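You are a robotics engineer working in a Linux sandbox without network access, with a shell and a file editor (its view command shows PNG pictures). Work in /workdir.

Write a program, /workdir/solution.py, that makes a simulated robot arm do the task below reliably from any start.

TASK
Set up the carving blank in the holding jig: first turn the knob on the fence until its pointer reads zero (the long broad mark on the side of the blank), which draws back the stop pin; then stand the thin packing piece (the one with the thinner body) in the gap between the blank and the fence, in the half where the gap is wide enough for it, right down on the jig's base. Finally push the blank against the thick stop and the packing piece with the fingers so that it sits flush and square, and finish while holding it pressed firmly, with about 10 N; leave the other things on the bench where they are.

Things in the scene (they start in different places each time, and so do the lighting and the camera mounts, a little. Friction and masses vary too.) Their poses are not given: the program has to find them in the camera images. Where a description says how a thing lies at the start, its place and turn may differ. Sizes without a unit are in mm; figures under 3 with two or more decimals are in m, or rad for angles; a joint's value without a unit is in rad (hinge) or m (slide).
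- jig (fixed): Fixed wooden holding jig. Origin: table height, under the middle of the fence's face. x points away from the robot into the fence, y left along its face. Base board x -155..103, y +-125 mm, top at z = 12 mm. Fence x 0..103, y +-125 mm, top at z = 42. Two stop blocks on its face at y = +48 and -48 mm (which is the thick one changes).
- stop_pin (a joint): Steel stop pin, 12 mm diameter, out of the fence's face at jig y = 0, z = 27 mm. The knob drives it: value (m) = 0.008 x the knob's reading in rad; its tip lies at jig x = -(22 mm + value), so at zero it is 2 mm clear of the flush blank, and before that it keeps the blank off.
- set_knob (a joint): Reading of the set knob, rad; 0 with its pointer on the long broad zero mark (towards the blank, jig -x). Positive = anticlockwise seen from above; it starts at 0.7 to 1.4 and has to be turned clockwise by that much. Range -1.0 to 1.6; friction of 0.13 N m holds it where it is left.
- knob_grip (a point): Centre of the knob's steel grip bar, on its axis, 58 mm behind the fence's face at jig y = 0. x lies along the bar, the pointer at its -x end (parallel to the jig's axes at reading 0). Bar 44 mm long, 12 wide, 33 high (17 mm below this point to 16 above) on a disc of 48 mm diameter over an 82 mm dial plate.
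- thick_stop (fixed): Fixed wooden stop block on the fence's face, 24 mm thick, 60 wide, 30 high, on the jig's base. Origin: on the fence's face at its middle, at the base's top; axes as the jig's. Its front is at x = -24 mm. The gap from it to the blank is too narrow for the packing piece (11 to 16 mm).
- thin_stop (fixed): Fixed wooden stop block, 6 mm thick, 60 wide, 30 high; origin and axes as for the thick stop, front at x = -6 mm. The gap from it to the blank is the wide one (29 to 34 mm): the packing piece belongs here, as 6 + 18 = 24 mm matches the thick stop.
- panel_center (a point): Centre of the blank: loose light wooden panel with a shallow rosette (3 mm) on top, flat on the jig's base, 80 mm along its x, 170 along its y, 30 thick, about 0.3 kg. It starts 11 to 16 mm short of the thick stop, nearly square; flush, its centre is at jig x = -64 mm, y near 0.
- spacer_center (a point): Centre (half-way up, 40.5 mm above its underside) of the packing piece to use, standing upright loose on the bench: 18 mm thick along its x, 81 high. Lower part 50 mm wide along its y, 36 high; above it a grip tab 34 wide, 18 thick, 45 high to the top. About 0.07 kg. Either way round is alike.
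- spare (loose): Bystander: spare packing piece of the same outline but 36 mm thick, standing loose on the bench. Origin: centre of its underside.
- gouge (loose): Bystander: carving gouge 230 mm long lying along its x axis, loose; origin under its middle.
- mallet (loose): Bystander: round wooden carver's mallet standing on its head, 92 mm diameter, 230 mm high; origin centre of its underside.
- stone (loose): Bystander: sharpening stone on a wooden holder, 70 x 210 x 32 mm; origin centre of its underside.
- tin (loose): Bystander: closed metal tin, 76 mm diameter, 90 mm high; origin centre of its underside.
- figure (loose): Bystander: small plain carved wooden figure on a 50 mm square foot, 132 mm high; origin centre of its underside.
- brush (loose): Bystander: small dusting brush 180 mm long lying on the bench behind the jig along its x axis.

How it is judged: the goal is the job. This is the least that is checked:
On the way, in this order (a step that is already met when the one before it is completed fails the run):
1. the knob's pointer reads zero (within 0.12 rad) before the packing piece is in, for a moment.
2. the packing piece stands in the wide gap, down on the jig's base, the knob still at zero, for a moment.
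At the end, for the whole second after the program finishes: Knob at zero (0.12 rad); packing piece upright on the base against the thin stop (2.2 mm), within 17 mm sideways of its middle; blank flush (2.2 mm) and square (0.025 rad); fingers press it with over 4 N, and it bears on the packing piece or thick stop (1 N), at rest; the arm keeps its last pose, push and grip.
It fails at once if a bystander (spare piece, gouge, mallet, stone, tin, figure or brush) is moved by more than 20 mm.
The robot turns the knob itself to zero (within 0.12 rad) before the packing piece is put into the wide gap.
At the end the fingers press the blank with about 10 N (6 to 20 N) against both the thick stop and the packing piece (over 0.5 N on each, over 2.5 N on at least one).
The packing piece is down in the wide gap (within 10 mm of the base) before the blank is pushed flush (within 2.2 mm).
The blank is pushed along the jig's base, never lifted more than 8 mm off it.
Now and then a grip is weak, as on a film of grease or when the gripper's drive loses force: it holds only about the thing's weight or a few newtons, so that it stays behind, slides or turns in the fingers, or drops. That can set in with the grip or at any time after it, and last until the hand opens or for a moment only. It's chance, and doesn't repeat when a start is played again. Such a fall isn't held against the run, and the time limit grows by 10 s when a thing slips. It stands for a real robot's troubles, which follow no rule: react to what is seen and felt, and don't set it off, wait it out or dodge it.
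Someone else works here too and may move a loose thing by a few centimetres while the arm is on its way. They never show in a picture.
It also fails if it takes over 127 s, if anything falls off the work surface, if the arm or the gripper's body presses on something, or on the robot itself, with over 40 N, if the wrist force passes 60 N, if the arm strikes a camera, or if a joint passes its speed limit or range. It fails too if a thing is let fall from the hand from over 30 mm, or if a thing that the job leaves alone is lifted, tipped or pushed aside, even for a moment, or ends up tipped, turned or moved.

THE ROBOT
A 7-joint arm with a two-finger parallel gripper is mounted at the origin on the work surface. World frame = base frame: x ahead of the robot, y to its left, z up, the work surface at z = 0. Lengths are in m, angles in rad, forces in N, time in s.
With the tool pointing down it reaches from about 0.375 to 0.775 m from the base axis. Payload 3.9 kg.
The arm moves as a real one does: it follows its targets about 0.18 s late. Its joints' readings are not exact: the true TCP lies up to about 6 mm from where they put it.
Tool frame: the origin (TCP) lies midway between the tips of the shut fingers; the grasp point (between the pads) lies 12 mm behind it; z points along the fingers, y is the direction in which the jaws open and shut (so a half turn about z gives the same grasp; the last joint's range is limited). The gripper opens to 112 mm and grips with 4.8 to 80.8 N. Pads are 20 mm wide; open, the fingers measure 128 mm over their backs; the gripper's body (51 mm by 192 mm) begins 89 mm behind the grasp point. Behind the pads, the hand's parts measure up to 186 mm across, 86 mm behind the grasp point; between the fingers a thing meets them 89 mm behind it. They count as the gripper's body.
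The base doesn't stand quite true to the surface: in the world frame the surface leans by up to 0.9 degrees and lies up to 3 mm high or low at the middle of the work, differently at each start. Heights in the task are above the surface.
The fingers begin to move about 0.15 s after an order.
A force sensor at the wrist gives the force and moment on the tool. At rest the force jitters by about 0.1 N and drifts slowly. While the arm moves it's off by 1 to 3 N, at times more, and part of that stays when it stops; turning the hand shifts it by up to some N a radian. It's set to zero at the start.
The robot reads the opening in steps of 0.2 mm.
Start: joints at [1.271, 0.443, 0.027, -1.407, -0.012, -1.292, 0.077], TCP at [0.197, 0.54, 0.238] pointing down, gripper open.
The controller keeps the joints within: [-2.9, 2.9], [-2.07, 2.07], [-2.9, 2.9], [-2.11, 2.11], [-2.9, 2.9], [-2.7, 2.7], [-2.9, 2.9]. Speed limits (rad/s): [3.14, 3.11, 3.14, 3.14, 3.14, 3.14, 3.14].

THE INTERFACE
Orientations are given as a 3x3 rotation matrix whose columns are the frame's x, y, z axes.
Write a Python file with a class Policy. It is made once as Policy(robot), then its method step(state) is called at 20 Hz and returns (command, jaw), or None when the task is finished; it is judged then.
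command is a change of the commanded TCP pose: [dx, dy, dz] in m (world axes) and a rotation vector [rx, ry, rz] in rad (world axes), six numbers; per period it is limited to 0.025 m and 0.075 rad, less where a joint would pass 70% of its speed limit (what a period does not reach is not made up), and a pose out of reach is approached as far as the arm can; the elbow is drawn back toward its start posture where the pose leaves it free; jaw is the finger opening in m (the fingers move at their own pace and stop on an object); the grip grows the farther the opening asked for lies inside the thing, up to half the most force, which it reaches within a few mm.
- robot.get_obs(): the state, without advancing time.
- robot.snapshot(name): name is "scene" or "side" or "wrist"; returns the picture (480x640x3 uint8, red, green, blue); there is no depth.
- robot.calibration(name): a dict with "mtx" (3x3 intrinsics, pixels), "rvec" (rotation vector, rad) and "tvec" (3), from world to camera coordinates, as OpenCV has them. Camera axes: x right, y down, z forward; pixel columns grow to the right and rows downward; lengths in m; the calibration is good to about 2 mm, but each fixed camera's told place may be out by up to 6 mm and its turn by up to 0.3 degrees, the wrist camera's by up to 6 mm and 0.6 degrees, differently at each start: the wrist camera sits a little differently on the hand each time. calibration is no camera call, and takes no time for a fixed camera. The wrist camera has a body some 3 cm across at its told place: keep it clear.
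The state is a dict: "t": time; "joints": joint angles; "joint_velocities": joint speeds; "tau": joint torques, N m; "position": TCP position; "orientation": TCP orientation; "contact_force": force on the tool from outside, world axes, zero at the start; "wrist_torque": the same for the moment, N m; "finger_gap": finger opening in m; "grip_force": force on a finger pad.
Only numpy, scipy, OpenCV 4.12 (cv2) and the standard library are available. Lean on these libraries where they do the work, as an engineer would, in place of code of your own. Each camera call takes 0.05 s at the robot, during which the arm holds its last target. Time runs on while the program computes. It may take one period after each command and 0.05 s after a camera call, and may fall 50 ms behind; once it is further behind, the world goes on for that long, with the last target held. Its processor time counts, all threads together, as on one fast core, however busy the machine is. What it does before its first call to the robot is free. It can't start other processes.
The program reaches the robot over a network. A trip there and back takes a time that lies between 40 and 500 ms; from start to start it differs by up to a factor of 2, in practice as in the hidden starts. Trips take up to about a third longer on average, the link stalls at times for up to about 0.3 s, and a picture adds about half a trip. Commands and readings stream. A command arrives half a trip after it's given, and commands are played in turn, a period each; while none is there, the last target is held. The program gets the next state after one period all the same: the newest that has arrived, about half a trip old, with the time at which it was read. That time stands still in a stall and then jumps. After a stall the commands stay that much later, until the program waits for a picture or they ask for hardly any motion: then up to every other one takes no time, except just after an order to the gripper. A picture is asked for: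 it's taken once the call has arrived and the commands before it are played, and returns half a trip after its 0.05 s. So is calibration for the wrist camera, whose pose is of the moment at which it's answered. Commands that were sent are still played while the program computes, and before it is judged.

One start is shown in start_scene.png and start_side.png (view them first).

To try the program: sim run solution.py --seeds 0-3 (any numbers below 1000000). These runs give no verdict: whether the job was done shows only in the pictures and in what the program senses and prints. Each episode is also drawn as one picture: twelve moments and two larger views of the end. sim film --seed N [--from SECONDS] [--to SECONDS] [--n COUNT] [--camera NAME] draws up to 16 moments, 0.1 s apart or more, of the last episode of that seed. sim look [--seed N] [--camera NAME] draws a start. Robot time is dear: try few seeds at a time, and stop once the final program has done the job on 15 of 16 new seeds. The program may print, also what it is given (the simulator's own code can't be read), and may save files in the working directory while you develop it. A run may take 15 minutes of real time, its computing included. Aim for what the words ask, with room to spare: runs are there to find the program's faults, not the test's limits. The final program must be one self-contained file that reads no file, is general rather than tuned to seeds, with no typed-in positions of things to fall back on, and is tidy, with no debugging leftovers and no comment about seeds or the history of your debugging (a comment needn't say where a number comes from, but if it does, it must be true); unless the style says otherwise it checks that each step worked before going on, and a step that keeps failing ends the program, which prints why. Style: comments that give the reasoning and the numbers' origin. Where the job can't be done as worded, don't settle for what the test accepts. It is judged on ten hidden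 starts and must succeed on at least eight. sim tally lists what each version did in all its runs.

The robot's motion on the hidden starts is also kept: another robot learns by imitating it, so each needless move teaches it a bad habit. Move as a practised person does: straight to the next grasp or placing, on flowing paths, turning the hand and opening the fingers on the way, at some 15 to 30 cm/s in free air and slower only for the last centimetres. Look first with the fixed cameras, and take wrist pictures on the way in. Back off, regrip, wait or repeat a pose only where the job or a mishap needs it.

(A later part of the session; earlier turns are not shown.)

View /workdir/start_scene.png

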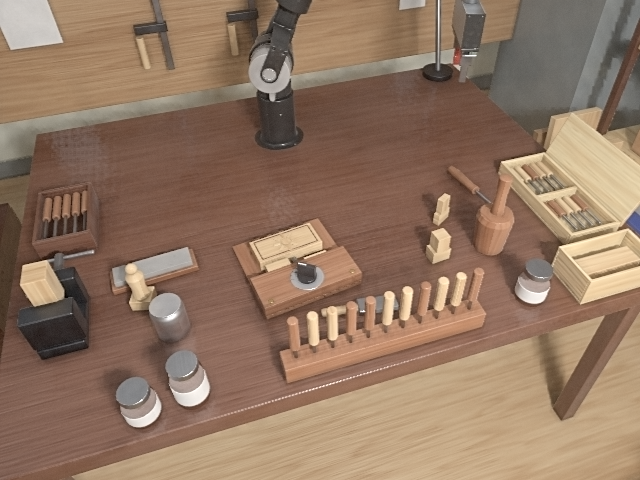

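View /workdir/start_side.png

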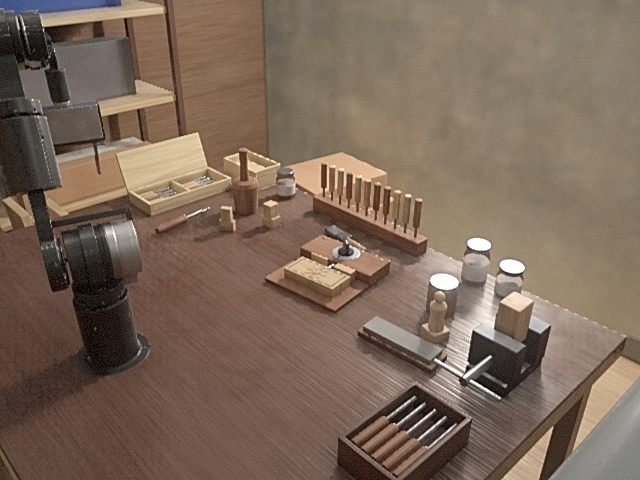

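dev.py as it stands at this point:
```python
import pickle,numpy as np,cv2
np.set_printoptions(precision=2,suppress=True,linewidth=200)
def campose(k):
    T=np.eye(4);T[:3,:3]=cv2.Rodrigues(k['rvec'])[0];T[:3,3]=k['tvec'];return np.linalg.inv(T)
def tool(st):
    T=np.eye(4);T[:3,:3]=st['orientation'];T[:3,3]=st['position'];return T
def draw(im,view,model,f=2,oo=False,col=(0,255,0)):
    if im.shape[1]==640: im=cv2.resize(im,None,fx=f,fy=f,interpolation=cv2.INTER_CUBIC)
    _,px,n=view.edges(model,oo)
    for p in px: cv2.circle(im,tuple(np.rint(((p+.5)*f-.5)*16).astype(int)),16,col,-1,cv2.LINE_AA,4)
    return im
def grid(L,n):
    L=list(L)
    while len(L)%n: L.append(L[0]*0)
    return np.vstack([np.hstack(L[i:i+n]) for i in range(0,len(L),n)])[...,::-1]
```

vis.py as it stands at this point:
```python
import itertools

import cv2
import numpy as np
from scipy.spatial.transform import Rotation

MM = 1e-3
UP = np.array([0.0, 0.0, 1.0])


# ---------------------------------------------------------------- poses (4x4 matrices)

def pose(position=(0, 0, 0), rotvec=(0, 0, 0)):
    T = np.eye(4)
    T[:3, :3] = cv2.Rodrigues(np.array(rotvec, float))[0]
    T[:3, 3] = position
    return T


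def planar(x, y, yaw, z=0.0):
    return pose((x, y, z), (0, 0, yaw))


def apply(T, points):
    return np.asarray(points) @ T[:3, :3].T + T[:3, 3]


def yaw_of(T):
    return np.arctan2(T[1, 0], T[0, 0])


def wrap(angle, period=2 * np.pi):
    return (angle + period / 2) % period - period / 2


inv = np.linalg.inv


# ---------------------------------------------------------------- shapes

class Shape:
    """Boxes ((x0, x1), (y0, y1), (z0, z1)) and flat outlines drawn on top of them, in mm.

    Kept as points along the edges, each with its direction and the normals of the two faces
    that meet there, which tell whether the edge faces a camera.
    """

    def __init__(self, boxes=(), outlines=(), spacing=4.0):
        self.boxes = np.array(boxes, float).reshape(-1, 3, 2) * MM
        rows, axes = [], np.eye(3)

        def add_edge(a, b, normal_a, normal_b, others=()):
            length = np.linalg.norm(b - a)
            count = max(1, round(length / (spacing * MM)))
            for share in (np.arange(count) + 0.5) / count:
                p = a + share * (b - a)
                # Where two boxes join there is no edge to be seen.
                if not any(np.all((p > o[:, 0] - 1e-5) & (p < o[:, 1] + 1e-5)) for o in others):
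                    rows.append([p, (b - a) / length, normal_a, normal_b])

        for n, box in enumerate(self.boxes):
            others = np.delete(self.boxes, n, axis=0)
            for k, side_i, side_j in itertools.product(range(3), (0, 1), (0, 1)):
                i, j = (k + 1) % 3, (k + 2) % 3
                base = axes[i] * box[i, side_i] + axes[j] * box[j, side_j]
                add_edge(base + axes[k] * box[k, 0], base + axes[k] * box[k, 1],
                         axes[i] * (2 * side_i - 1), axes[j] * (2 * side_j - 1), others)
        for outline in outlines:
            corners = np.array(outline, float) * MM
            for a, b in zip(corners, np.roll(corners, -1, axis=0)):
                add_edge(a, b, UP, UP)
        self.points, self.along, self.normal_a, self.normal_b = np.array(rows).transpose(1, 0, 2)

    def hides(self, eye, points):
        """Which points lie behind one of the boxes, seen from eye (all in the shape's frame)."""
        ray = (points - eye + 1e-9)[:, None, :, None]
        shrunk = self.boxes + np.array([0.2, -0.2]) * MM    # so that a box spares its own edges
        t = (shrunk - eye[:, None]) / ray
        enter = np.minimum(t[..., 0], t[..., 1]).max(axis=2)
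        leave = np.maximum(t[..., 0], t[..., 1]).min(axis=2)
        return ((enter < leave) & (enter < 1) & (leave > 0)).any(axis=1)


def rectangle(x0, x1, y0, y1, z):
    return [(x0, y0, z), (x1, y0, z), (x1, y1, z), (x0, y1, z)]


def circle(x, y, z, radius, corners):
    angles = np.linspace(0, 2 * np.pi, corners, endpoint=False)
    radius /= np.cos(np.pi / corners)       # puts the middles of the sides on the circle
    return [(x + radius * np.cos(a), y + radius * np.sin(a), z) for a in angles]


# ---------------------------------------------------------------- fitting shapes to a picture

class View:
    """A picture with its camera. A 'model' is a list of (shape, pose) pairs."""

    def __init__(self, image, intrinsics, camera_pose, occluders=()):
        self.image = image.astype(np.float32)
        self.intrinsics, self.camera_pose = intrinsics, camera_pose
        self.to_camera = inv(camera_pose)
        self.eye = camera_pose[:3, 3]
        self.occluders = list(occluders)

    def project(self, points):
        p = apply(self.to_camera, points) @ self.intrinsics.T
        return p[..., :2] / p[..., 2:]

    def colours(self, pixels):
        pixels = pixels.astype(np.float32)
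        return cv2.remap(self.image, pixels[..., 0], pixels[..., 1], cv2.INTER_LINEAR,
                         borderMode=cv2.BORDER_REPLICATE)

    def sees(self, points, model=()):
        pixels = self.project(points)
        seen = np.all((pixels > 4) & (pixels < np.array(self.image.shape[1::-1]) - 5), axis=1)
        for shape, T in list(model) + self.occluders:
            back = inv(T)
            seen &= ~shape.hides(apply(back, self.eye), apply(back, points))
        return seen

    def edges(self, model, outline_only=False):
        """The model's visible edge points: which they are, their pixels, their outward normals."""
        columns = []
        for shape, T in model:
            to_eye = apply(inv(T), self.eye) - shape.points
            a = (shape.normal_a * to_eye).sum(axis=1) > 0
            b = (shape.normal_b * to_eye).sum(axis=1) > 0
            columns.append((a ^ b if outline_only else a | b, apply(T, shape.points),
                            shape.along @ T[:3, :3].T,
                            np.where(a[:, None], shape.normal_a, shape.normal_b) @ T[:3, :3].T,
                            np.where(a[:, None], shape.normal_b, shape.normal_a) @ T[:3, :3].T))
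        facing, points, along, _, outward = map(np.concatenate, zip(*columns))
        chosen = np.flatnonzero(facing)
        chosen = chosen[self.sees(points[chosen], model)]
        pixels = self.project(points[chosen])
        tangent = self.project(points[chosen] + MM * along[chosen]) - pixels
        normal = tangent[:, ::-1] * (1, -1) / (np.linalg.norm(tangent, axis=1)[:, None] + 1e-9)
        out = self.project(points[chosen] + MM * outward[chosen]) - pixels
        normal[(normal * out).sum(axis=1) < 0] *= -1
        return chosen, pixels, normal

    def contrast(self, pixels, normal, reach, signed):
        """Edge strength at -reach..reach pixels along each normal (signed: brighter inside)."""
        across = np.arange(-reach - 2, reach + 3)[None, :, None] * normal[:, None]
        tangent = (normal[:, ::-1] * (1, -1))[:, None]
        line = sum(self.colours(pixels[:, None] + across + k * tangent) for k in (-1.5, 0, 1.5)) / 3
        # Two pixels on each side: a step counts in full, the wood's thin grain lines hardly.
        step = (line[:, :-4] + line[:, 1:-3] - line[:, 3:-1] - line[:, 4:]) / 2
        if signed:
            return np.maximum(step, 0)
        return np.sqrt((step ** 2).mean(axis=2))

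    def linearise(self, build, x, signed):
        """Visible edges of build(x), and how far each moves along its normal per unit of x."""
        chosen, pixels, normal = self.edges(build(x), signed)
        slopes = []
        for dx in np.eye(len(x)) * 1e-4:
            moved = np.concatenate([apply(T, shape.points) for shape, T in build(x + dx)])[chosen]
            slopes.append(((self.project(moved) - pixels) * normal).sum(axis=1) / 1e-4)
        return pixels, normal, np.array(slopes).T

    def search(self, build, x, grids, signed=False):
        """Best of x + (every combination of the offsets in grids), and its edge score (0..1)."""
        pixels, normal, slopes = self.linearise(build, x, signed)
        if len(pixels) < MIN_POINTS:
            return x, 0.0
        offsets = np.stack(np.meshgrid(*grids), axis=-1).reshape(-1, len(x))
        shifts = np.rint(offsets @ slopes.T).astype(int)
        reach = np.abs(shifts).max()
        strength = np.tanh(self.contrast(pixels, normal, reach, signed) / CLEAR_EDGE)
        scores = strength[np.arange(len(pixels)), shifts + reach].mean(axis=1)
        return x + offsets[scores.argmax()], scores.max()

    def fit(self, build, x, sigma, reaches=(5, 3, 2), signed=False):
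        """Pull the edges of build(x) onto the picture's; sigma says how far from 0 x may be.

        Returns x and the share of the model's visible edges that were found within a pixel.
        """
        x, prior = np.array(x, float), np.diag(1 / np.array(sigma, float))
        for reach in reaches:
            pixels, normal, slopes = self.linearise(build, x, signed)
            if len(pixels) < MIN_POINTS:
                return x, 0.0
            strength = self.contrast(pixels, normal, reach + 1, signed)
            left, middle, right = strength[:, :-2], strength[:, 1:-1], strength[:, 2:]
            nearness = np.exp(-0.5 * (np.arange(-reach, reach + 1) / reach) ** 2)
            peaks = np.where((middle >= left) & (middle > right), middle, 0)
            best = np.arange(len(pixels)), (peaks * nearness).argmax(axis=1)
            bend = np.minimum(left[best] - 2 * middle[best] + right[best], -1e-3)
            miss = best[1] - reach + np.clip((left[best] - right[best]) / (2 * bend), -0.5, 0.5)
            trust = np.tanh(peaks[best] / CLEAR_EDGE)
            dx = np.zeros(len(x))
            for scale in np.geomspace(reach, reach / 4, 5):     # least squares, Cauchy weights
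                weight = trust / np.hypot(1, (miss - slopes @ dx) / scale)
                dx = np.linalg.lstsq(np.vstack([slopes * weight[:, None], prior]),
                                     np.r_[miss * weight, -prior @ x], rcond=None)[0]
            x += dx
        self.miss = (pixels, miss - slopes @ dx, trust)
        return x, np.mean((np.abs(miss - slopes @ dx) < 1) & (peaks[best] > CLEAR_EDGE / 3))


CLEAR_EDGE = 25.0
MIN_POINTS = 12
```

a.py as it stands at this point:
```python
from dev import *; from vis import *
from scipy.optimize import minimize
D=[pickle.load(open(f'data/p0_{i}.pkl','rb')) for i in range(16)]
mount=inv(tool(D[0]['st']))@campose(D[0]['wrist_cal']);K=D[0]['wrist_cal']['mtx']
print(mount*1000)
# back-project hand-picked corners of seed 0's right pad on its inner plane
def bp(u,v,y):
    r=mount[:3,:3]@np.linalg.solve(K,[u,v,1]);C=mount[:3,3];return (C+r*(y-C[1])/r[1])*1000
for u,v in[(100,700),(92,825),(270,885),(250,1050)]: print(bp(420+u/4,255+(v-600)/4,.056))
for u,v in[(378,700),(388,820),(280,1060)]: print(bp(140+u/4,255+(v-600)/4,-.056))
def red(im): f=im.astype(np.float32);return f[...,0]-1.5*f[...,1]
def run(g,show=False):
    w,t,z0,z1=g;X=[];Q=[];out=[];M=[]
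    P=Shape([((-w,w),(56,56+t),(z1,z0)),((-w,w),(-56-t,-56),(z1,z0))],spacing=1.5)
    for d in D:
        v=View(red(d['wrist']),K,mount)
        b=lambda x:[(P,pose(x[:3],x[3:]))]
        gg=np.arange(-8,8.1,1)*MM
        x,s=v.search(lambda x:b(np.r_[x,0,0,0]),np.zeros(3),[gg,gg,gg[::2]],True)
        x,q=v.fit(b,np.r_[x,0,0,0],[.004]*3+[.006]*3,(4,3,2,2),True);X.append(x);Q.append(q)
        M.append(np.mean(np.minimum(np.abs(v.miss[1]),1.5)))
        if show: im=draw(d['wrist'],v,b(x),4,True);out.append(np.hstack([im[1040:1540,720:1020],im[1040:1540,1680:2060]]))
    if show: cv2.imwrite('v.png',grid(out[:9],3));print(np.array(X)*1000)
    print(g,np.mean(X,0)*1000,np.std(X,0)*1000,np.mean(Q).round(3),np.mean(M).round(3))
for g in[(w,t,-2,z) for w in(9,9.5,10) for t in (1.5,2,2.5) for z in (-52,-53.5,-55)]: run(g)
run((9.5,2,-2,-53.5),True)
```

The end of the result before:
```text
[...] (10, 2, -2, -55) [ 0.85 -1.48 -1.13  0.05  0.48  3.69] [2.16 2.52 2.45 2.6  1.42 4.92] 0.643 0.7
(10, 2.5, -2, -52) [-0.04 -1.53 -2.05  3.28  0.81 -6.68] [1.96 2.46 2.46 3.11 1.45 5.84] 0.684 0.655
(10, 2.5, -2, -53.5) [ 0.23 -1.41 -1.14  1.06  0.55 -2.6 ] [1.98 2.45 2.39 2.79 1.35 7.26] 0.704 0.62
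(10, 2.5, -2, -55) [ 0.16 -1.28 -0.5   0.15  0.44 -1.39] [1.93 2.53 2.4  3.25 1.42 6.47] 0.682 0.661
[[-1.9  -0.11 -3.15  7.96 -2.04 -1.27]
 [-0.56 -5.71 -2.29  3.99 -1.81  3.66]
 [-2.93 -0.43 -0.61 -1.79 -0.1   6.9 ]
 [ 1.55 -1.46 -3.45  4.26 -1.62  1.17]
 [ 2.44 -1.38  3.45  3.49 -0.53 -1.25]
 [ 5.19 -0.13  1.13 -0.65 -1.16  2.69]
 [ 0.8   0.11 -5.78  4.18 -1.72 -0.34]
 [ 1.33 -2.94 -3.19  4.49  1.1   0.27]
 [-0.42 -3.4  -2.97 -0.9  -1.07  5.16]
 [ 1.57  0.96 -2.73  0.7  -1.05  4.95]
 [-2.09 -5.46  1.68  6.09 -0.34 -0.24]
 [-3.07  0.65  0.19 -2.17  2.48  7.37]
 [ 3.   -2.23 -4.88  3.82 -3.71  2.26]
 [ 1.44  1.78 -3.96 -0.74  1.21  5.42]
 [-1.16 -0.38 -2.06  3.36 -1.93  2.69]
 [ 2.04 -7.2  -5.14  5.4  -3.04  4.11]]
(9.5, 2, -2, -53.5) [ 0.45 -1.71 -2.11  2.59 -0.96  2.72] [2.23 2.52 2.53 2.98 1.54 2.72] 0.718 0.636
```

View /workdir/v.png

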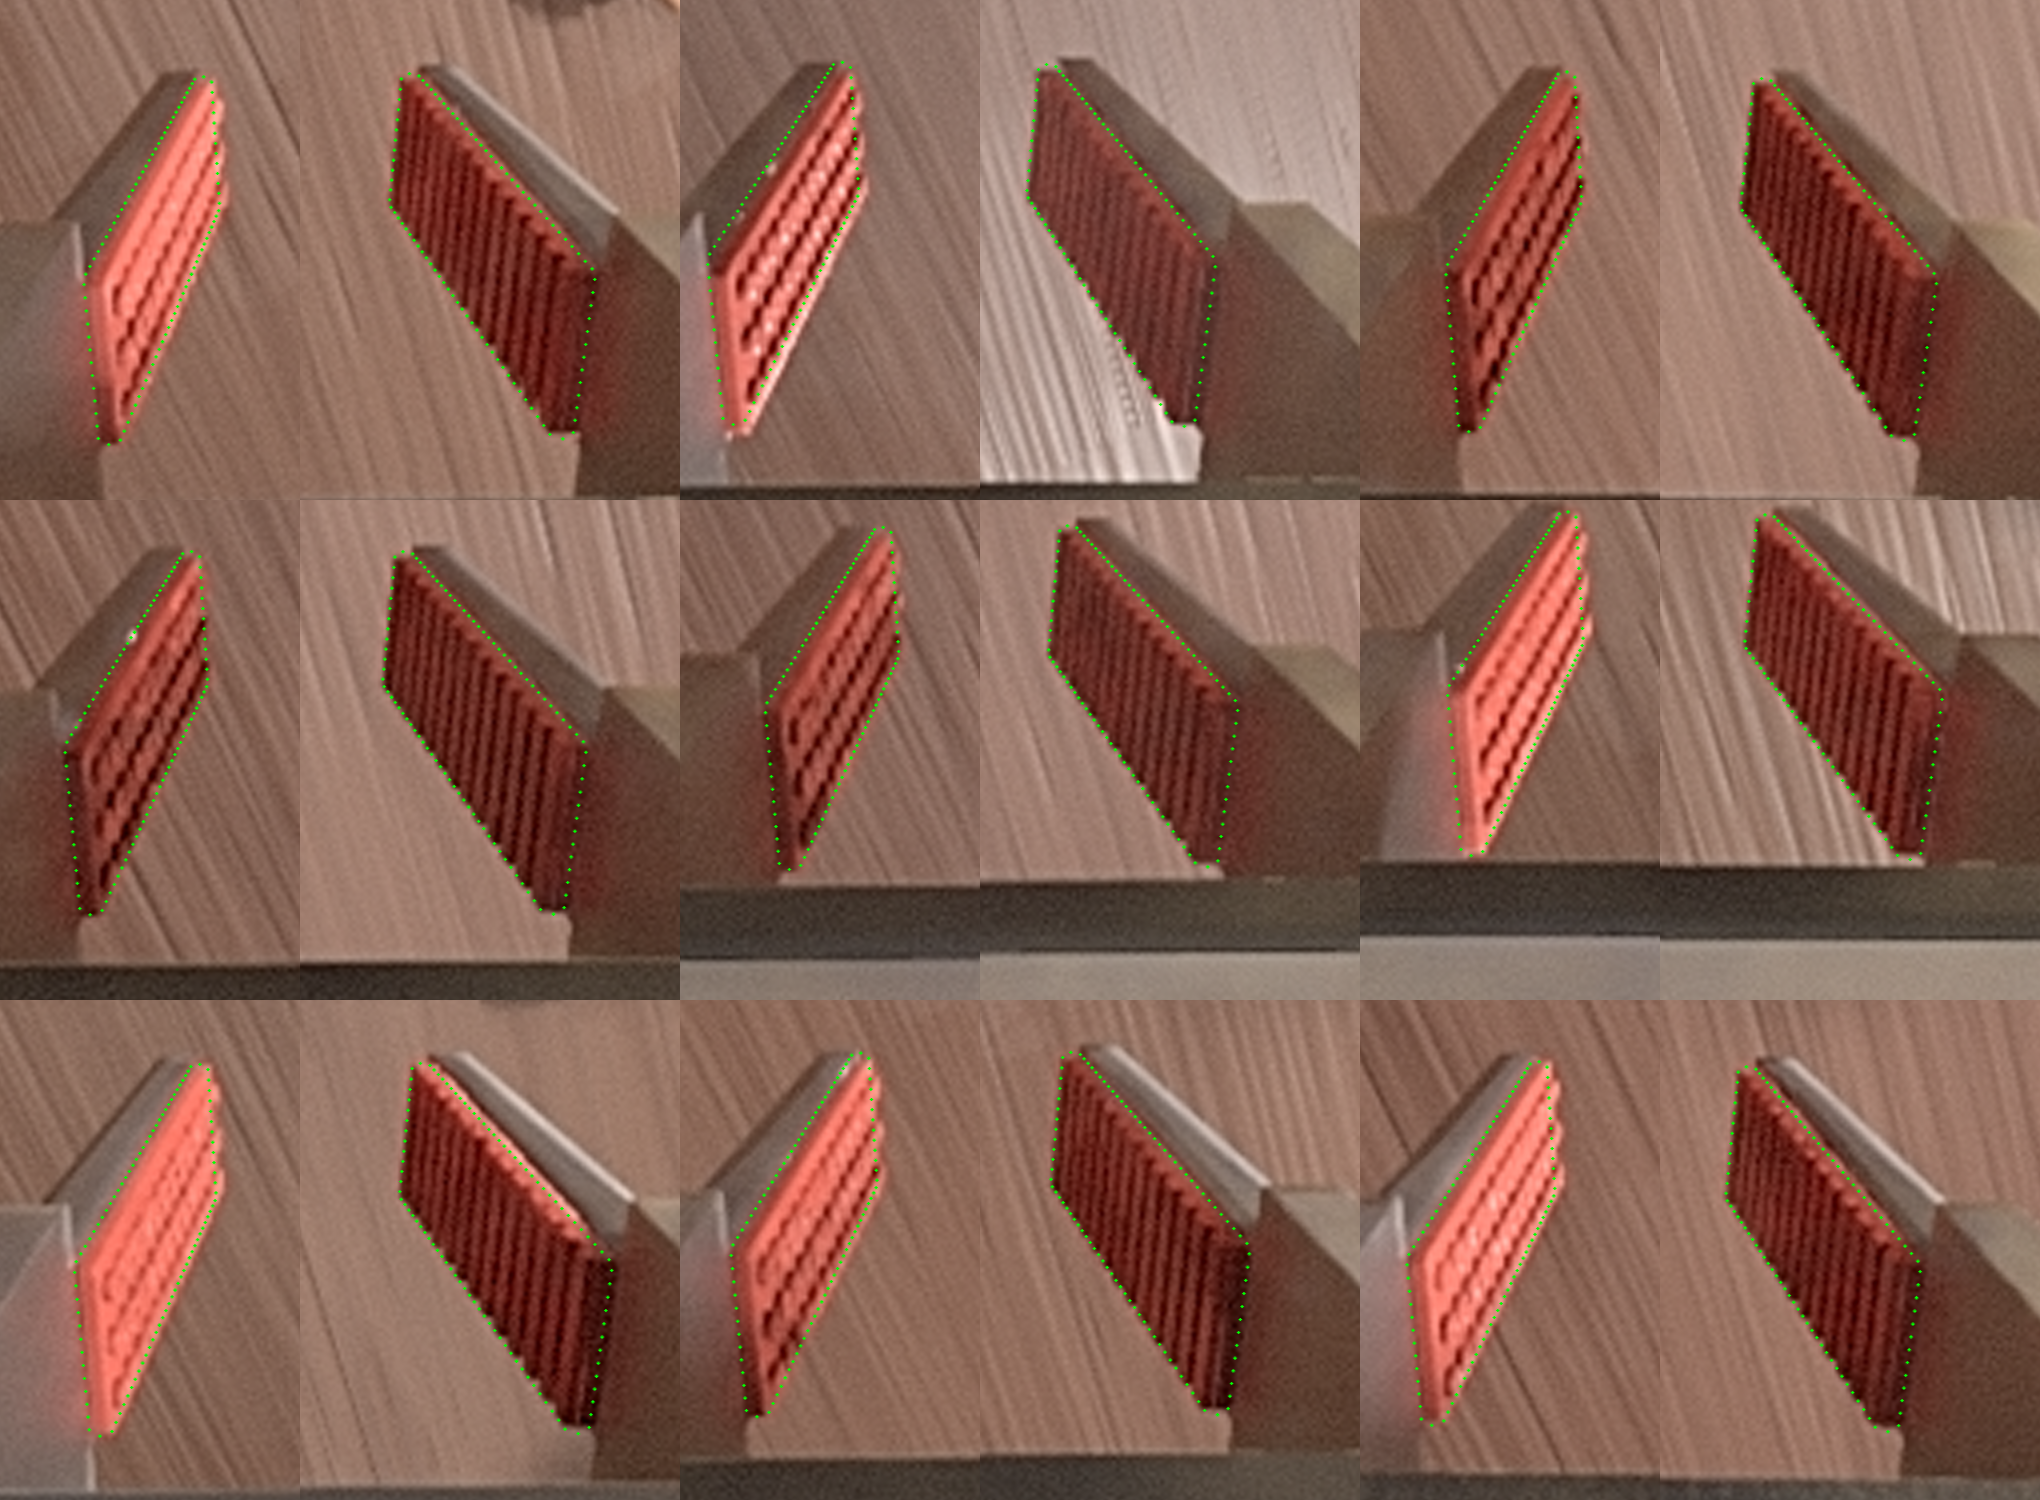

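```bash
cd /workdir; python3 - <<'E'
s=open('vis.py').read()
i=s.index("    def linearise(");j=s.index("    def fit(")
s=s[:i]+'''    def linearise(self, build, x, signed):
        """Visible edges of build(x): pixels, normals, and the pixels' change per unit of x."""
        chosen, pixels, normal = self.edges(build(x), signed)
        slopes = []
        for dx in np.eye(len(x)) * 1e-4:
            moved = np.concatenate([apply(T, shape.points) for shape, T in build(x + dx)])[chosen]
            slopes.append((self.project(moved) - pixels) / 1e-4)
        return pixels, normal, np.array(slopes)

    @functools.cached_property
    def gradient(self):
        """Brightness gradient, scaled so that a sharp step gives about its own height."""
        grey = self.image if self.image.ndim == 2 else cv2.cvtColor(self.image, cv2.COLOR_RGB2GRAY)
        grey = cv2.GaussianBlur(grey, (0, 0), 1.0)
        return cv2.merge([cv2.Sobel(grey, cv2.CV_32F, *d, scale=0.4) for d in ((1, 0), (0, 1))])

    def search(self, build, x, grids, signed=False):
        """Best of x + (every combination of the offsets in grids): its edge score (0..1), and it."""
        x = np.array(x, float)
        pixels, normal, slopes = self.linearise(build, x, signed)
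        if len(pixels) < MIN_POINTS:
            return 0.0, x
        offsets = np.stack(np.meshgrid(*grids), axis=-1).reshape(-1, len(x))
        places = (pixels + np.tensordot(offsets, slopes, 1)).astype(np.float32)
        gradient = cv2.remap(self.gradient, places, None, cv2.INTER_NEAREST)
        normal = normal.astype(np.float32) / -CLEAR_EDGE
        step = gradient[..., 0] * normal[:, 0] + gradient[..., 1] * normal[:, 1]
        scores = np.tanh(step if signed else np.abs(step)).mean(axis=1)
        return float(scores.max()), x + offsets[scores.argmax()]

'''+s[j:]
s=s.replace("import itertools","import functools\nimport itertools")
s=s.replace("""                return x, 0.0
            strength""","""                return 0.0, x
            slopes = (slopes * normal).sum(axis=2).T
            strength""")
s=s.replace("return x, np.mean((np.abs(miss - slopes @ dx) < 1) & (peaks[best] > CLEAR_EDGE / 3))","return np.mean((np.abs(miss - slopes @ dx) < 1) & (peaks[best] > CLEAR_EDGE / 3)), x")
s=s.replace("Returns x and the share of the model's visible edges that were found within a pixel.","Returns the share of the visible edges that were found within a pixel, and x.")
s=s.replace("        self.miss = (pixels, miss - slopes @ dx, trust)\n","")
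s=s.replace('''    def project(self''','''    def mixed(self, weights):
        """The same view in one channel, a weighted sum of red, green and blue."""
        return View(self.image @ np.float32(weights), self.intrinsics, self.camera_pose,
                    self.occluders)

    def project(self''',1)
open('vis.py','w').write(s)
E
cat > det.py <<'E'
from vis import *
from scipy import ndimage
JIG = Shape([((-155, 103), (-125, 125), (0, 12)), ((0, 103), (-125, 125), (12, 42))],[circle(58, 0, 44, 41, 48)], spacing=7)
BLANK = Shape([((-40, 40), (-85, 85), (0, 30))], spacing=6)
KNOB = Shape([((-22, 22), (-6, 6), (0, 33))], [rectangle(-21, -1, -2, 2, 33)], spacing=3)
def piece_shape(t): return Shape([((-t/2,t/2),(-25,25),(0,36)),((-t/2,t/2),(-17,17),(36,81))],spacing=4)
PIECE,SPARE=piece_shape(18),piece_shape(36)
PALE=(0,1.6,-1.2)
def span(h,step): n=round(h/step); return np.arange(-n,n+1)*step
def find_jig(view):
    cell=5*MM
    xs,ys=np.arange(0.2,1.0,cell),np.arange(-0.7,0.7,cell)
    X,Y=np.meshgrid(xs,ys,indexing='ij')
    plan=view.colours(view.project(np.dstack([X,Y,np.full_like(X,.042)])))
    t=span(.15,cell);U,V=np.meshgrid(t,t,indexing='ij')
    best=[]
    for yaw in span(0.9,0.1):
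        x=(np.cos(yaw)*U+np.sin(yaw)*V)/MM;y=(np.cos(yaw)*V-np.sin(yaw)*U)/MM
        tp=np.full(U.shape+(3,),(115,85,75),np.float32)
        tp[(x>-130)&(x<120)&(abs(y)<125)]=(185,130,100)
        tp[(abs(x+78)<40)&(abs(y)<85)]=(225,185,145)
        tp[np.hypot(x-58,y)<41]=(160,160,160)
        tp[np.hypot(x-50,y)<24]=(65,65,65)
        _,s,_,(c,r)=cv2.minMaxLoc(cv2.matchTemplate(plan,tp,cv2.TM_CCOEFF_NORMED))
        best.append((s,xs[r]+.15,ys[c]+.15,yaw))
    s,*x=max(best);J0=planar(*x)
    def build(x): J=J0@planar(*x);return [(JIG,J),(BLANK,J@pose((-.0775,0,.012)))]
    _,x=view.search(build,np.zeros(3),[span(.016,.002),span(.012,.002),span(.09,.015)])
    q,x=view.fit(build,x,[.02,.02,.1],(3,2))
    return s,q,J0@planar(*x)
def standing(view,jig,inside,outside,count):
    cell=6*MM
    X,Y=np.meshgrid(np.arange(0.25,.85,cell),np.arange(-0.65,0.65,cell),indexing='ij')
    ground=np.dstack([X,Y,0*X])
    side=np.cross(ground-view.eye,UP);side/=np.linalg.norm(side,axis=2)[...,None]
    def tone(ps): return np.array([view.colours(view.project(ground+MM*(a*side+z*UP))) for a,z in ps])
    i,o=tone(inside),tone(outside)
    score=(i.mean(0)+i.min(0))/2-o.mean(0)
    l=apply(inv(jig),ground)
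    score[(np.hypot(X,Y)>.85)|((abs(l[...,0]+.026)<.15)&(abs(l[...,1])<.14))]=-99
    pk=(score==ndimage.maximum_filter(score,9))
    order=np.argsort(-score[pk])[:count]
    return ground[pk][order],score[pk][order]
def match(view,shape,p):
    build=lambda x:[(shape,pose(p)@planar(*x))]
    g=[span(.018,.003),span(.018,.003),[0]]
    s,x=max((view.search(build,(0,0,a),g,True) for a in np.arange(0,np.pi,np.pi/10)),key=lambda r:r[0])
    _,x=view.fit(build,x,[.05,.05,9],(2,2),True)
    s,x=view.search(build,x,[[0]]*3,True)
    return s,build(x)[0][1]
E
cat > a.py <<'E'
from dev import *; from det import *
import time; cv2.setNumThreads(1)
out=[]
for i in range(16):
    d=pickle.load(open(f'data/p0_{i}.pkl','rb'))
    t0=time.process_time()
    v=View(d['scene'],d['scene_cal']['mtx'],campose(d['scene_cal']))
    s,q,J=find_jig(v);t1=time.process_time()
    _,k=v.search(lambda x:[(KNOB,J@planar(.058+x[0],x[1],x[2],.05))],(0,0,1.05),[span(.004,.002)]*2+[span(.36,.06)])
    pv=v.mixed(PALE)
    P,S=standing(pv,J,[(0,5),(0,25),(0,50),(0,75)],[(-42,15),(42,15),(-35,65),(35,65),(0,115),(0,-35)],5);t2=time.process_time()
    M,MS=standing(pv,J,[(0,20),(-30,30),(30,30),(-30,90),(30,90),(0,160),(0,190),(0,215)],[(-60,30),(60,30),(-60,90),(60,90),(-35,210),(35,210),(0,-65)],2)
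    t3=time.process_time()
    R=[[match(pv,sh,p) for sh in(PIECE,SPARE)] for p in P];t4=time.process_time()
    a,b=max(itertools.permutations(range(len(P)),2),key=lambda ab:R[ab[0]][0][0]+R[ab[1]][1][0])
    A,B=R[a][0][1],R[b][1][1]
    print(i,'jig %.2f %.2f'%(s,q),J[:2,3],'%.2f k%.2f'%(yaw_of(J),k[2]),S.round(),' '.join('%.2f/%.2f'%(r[0][0],r[1][0]) for r in R),a,b,A[:2,3],'%.2f'%wrap(yaw_of(A),np.pi),'dsp %.3f dm %.3f'%(np.linalg.norm(A[:3,3]-B[:3,3]),np.linalg.norm(A[:3,3]-M[0])),MS.round(),np.diff([t0,t1,t2,t3,t4]))
    im=draw(d['scene'],v,[(JIG,J),(KNOB,J@planar(.058+k[0],k[1],k[2],.05)),(PIECE,A)],2);draw(im,v,[(SPARE,B),(Shape([((-1,1),(-1,1),(0,230))]),pose(M[0]))],2,col=(0,0,255));out.append(im[280:620,430:1080])
cv2.imwrite('v.png',grid(out,3))
E
OMP_NUM_THREADS=1 python3 a.py
```

View /workdir/v.png

```text
0 jig 0.83 0.68 [ 0.56 -0.11] -0.19 k0.75 [69. 67. 55. 37. 37.] 0.73/0.83 0.92/0.62 0.64/0.55 0.75/0.34 0.80/0.47 1 0 [0.56 0.25] -0.01 dsp 0.109 dm 0.242 [27. 23.] [0.71 0.02 0.04 0.16]
1 jig 0.73 0.76 [ 0.6  -0.07] 0.18 k1.05 [82. 77. 60. 44. 41.] 0.80/0.71 0.83/0.88 0.96/0.75 0.79/0.31 0.74/0.37 2 1 [0.5  0.31] -0.21 dsp 0.165 dm 0.187 [29. 28.] [0.58 0.01 0.02 0.12]
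2 jig 0.81 0.75 [ 0.6  -0.13] -0.16 k1.05 [71. 62. 60. 57. 48.] 0.84/0.79 0.61/0.87 0.69/0.59 0.71/0.77 0.85/0.18 4 1 [ 0.82 -0.07] 1.36 dsp 0.373 dm 0.470 [38. 26.] [0.31 0.01 0.02 0.1 ]
3 jig 0.79 0.69 [ 0.64 -0.08] 0.03 k1.23 [78. 73. 70. 47. 45.] 0.73/0.87 0.95/0.73 0.77/0.54 0.89/0.42 0.86/0.33 1 0 [0.49 0.25] -0.42 dsp 0.185 dm 0.347 [30. 27.] [0.34 0.02 0.01 0.12]
4 jig 0.82 0.69 [ 0.62 -0.09] -0.16 k0.93 [68. 64. 61. 57. 45.] 0.94/0.71 0.70/0.90 0.63/0.58 0.72/0.75 0.51/0.55 0 1 [0.53 0.37] 0.09 dsp 0.154 dm 0.157 [34. 21.] [0.29 0.01 0.02 0.1 ]
5 jig 0.82 0.75 [ 0.6 -0. ] -0.08 k1.29 [73. 69. 63. 63. 43.] 0.79/0.96 0.96/0.74 0.72/0.62 0.79/0.71 0.87/0.54 1 0 [0.46 0.33] -0.32 dsp 0.245 dm 0.258 [29. 25.] [0.33 0.02 0.02 0.14]
6 jig 0.77 0.67 [ 0.57 -0.1 ] -0.04 k1.23 [60. 60. 56. 42. 38.] 0.74/0.86 0.73/0.64 0.90/0.67 0.51/0.48 0.69/0.37 2 0 [0.39 0.28] -0.03 dsp 0.309 dm 0.291 [22. 16.] [0.47 0.01 0.01 0.12]
7 jig 0.80 0.70 [0.61 0.05] -0.11 k1.05 [74. 60. 58. 58. 45.] 0.83/0.91 0.72/0.67 0.74/0.79 0.94/0.67 0.89/0.47 3 0 [0.51 0.27] 0.58 dsp 0.175 dm 0.414 [22. 21.] [0.33 0.01 0.01 0.09]
8 jig 0.77 0.64 [0.58 0.01] 0.11 k0.99 [71. 69. 64. 42. 41.] 0.84/0.90 0.92/0.68 0.78/0.79 0.80/0.17 0.85/0.48 1 0 [0.5  0.25] 0.19 dsp 0.162 dm 0.254 [24. 18.] [0.37 0.02 0.02 0.12]
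9 jig 0.79 0.66 [ 0.62 -0.14] 0.11 k1.11 [64. 63. 60. 56. 45.] 0.65/0.96 0.63/0.71 0.66/0.62 0.94/0.72 0.57/0.38 3 0 [0.44 0.28] 0.31 dsp 0.244 dm 0.254 [36. 21.] [0.38 0.02 0.02 0.15]
10 jig 0.79 0.80 [ 0.64 -0.08] -0.14 k1.29 [66. 66. 65. 42. 40.] 0.97/0.72 0.83/0.97 0.73/0.58 0.76/0.11 0.80/0.50 0 1 [0.49 0.35] 0.55 dsp 0.145 dm 0.217 [31. 20.] [0.43 0.02 0.02 0.13]
11 jig 0.84 0.77 [ 0.58 -0.1 ] -0.19 k1.17 [69. 65. 64. 61. 42.] 0.79/0.94 0.97/0.73 0.70/0.62 0.59/0.70 0.82/0.44 1 0 [0.45 0.31] 0.25 dsp 0.273 dm 0.213 [41. 25.] [0.4  0.02 0.02 0.16]
12 jig 0.63 0.63 [ 0.67 -0.01] -0.12 k0.93 [61. 60. 54. 54. 34.] 0.65/0.94 0.92/0.73 0.60/0.63 0.62/0.46 0.33/0.44 1 0 [0.53 0.37] -0.45 dsp 0.199 dm 0.147 [34. 29.] [0.45 0.02 0.02 0.16]
13 jig 0.83 0.70 [ 0.64 -0.06] -0.10 k0.93 [63. 55. 54. 51. 40.] 0.73/0.93 0.76/0.84 0.63/0.59 0.93/0.66 0.83/0.41 3 0 [0.47 0.23] 0.20 dsp 0.171 dm 0.293 [27. 16.] [0.4  0.02 0.02 0.17]
14 jig 0.79 0.73 [ 0.61 -0.09] 0.14 k1.17 [57. 54. 52. 48. 39.] 0.92/0.70 0.66/0.90 0.68/0.52 0.61/0.65 0.36/0.34 0 1 [0.43 0.24] -0.13 dsp 0.266 dm 0.269 [23. 19.] [0.38 0.01 0.02 0.14]
15 jig 0.71 0.69 [0.66 0.01] -0.19 k1.29 [61. 61. 54. 38. 35.] 0.90/0.67 0.73/0.88 0.77/0.76 0.63/0.41 0.37/0.31 0 1 [0.46 0.29] 0.51 dsp 0.205 dm 0.223 [31. 21.] [0.42 0.03 0.02 0.16]
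```

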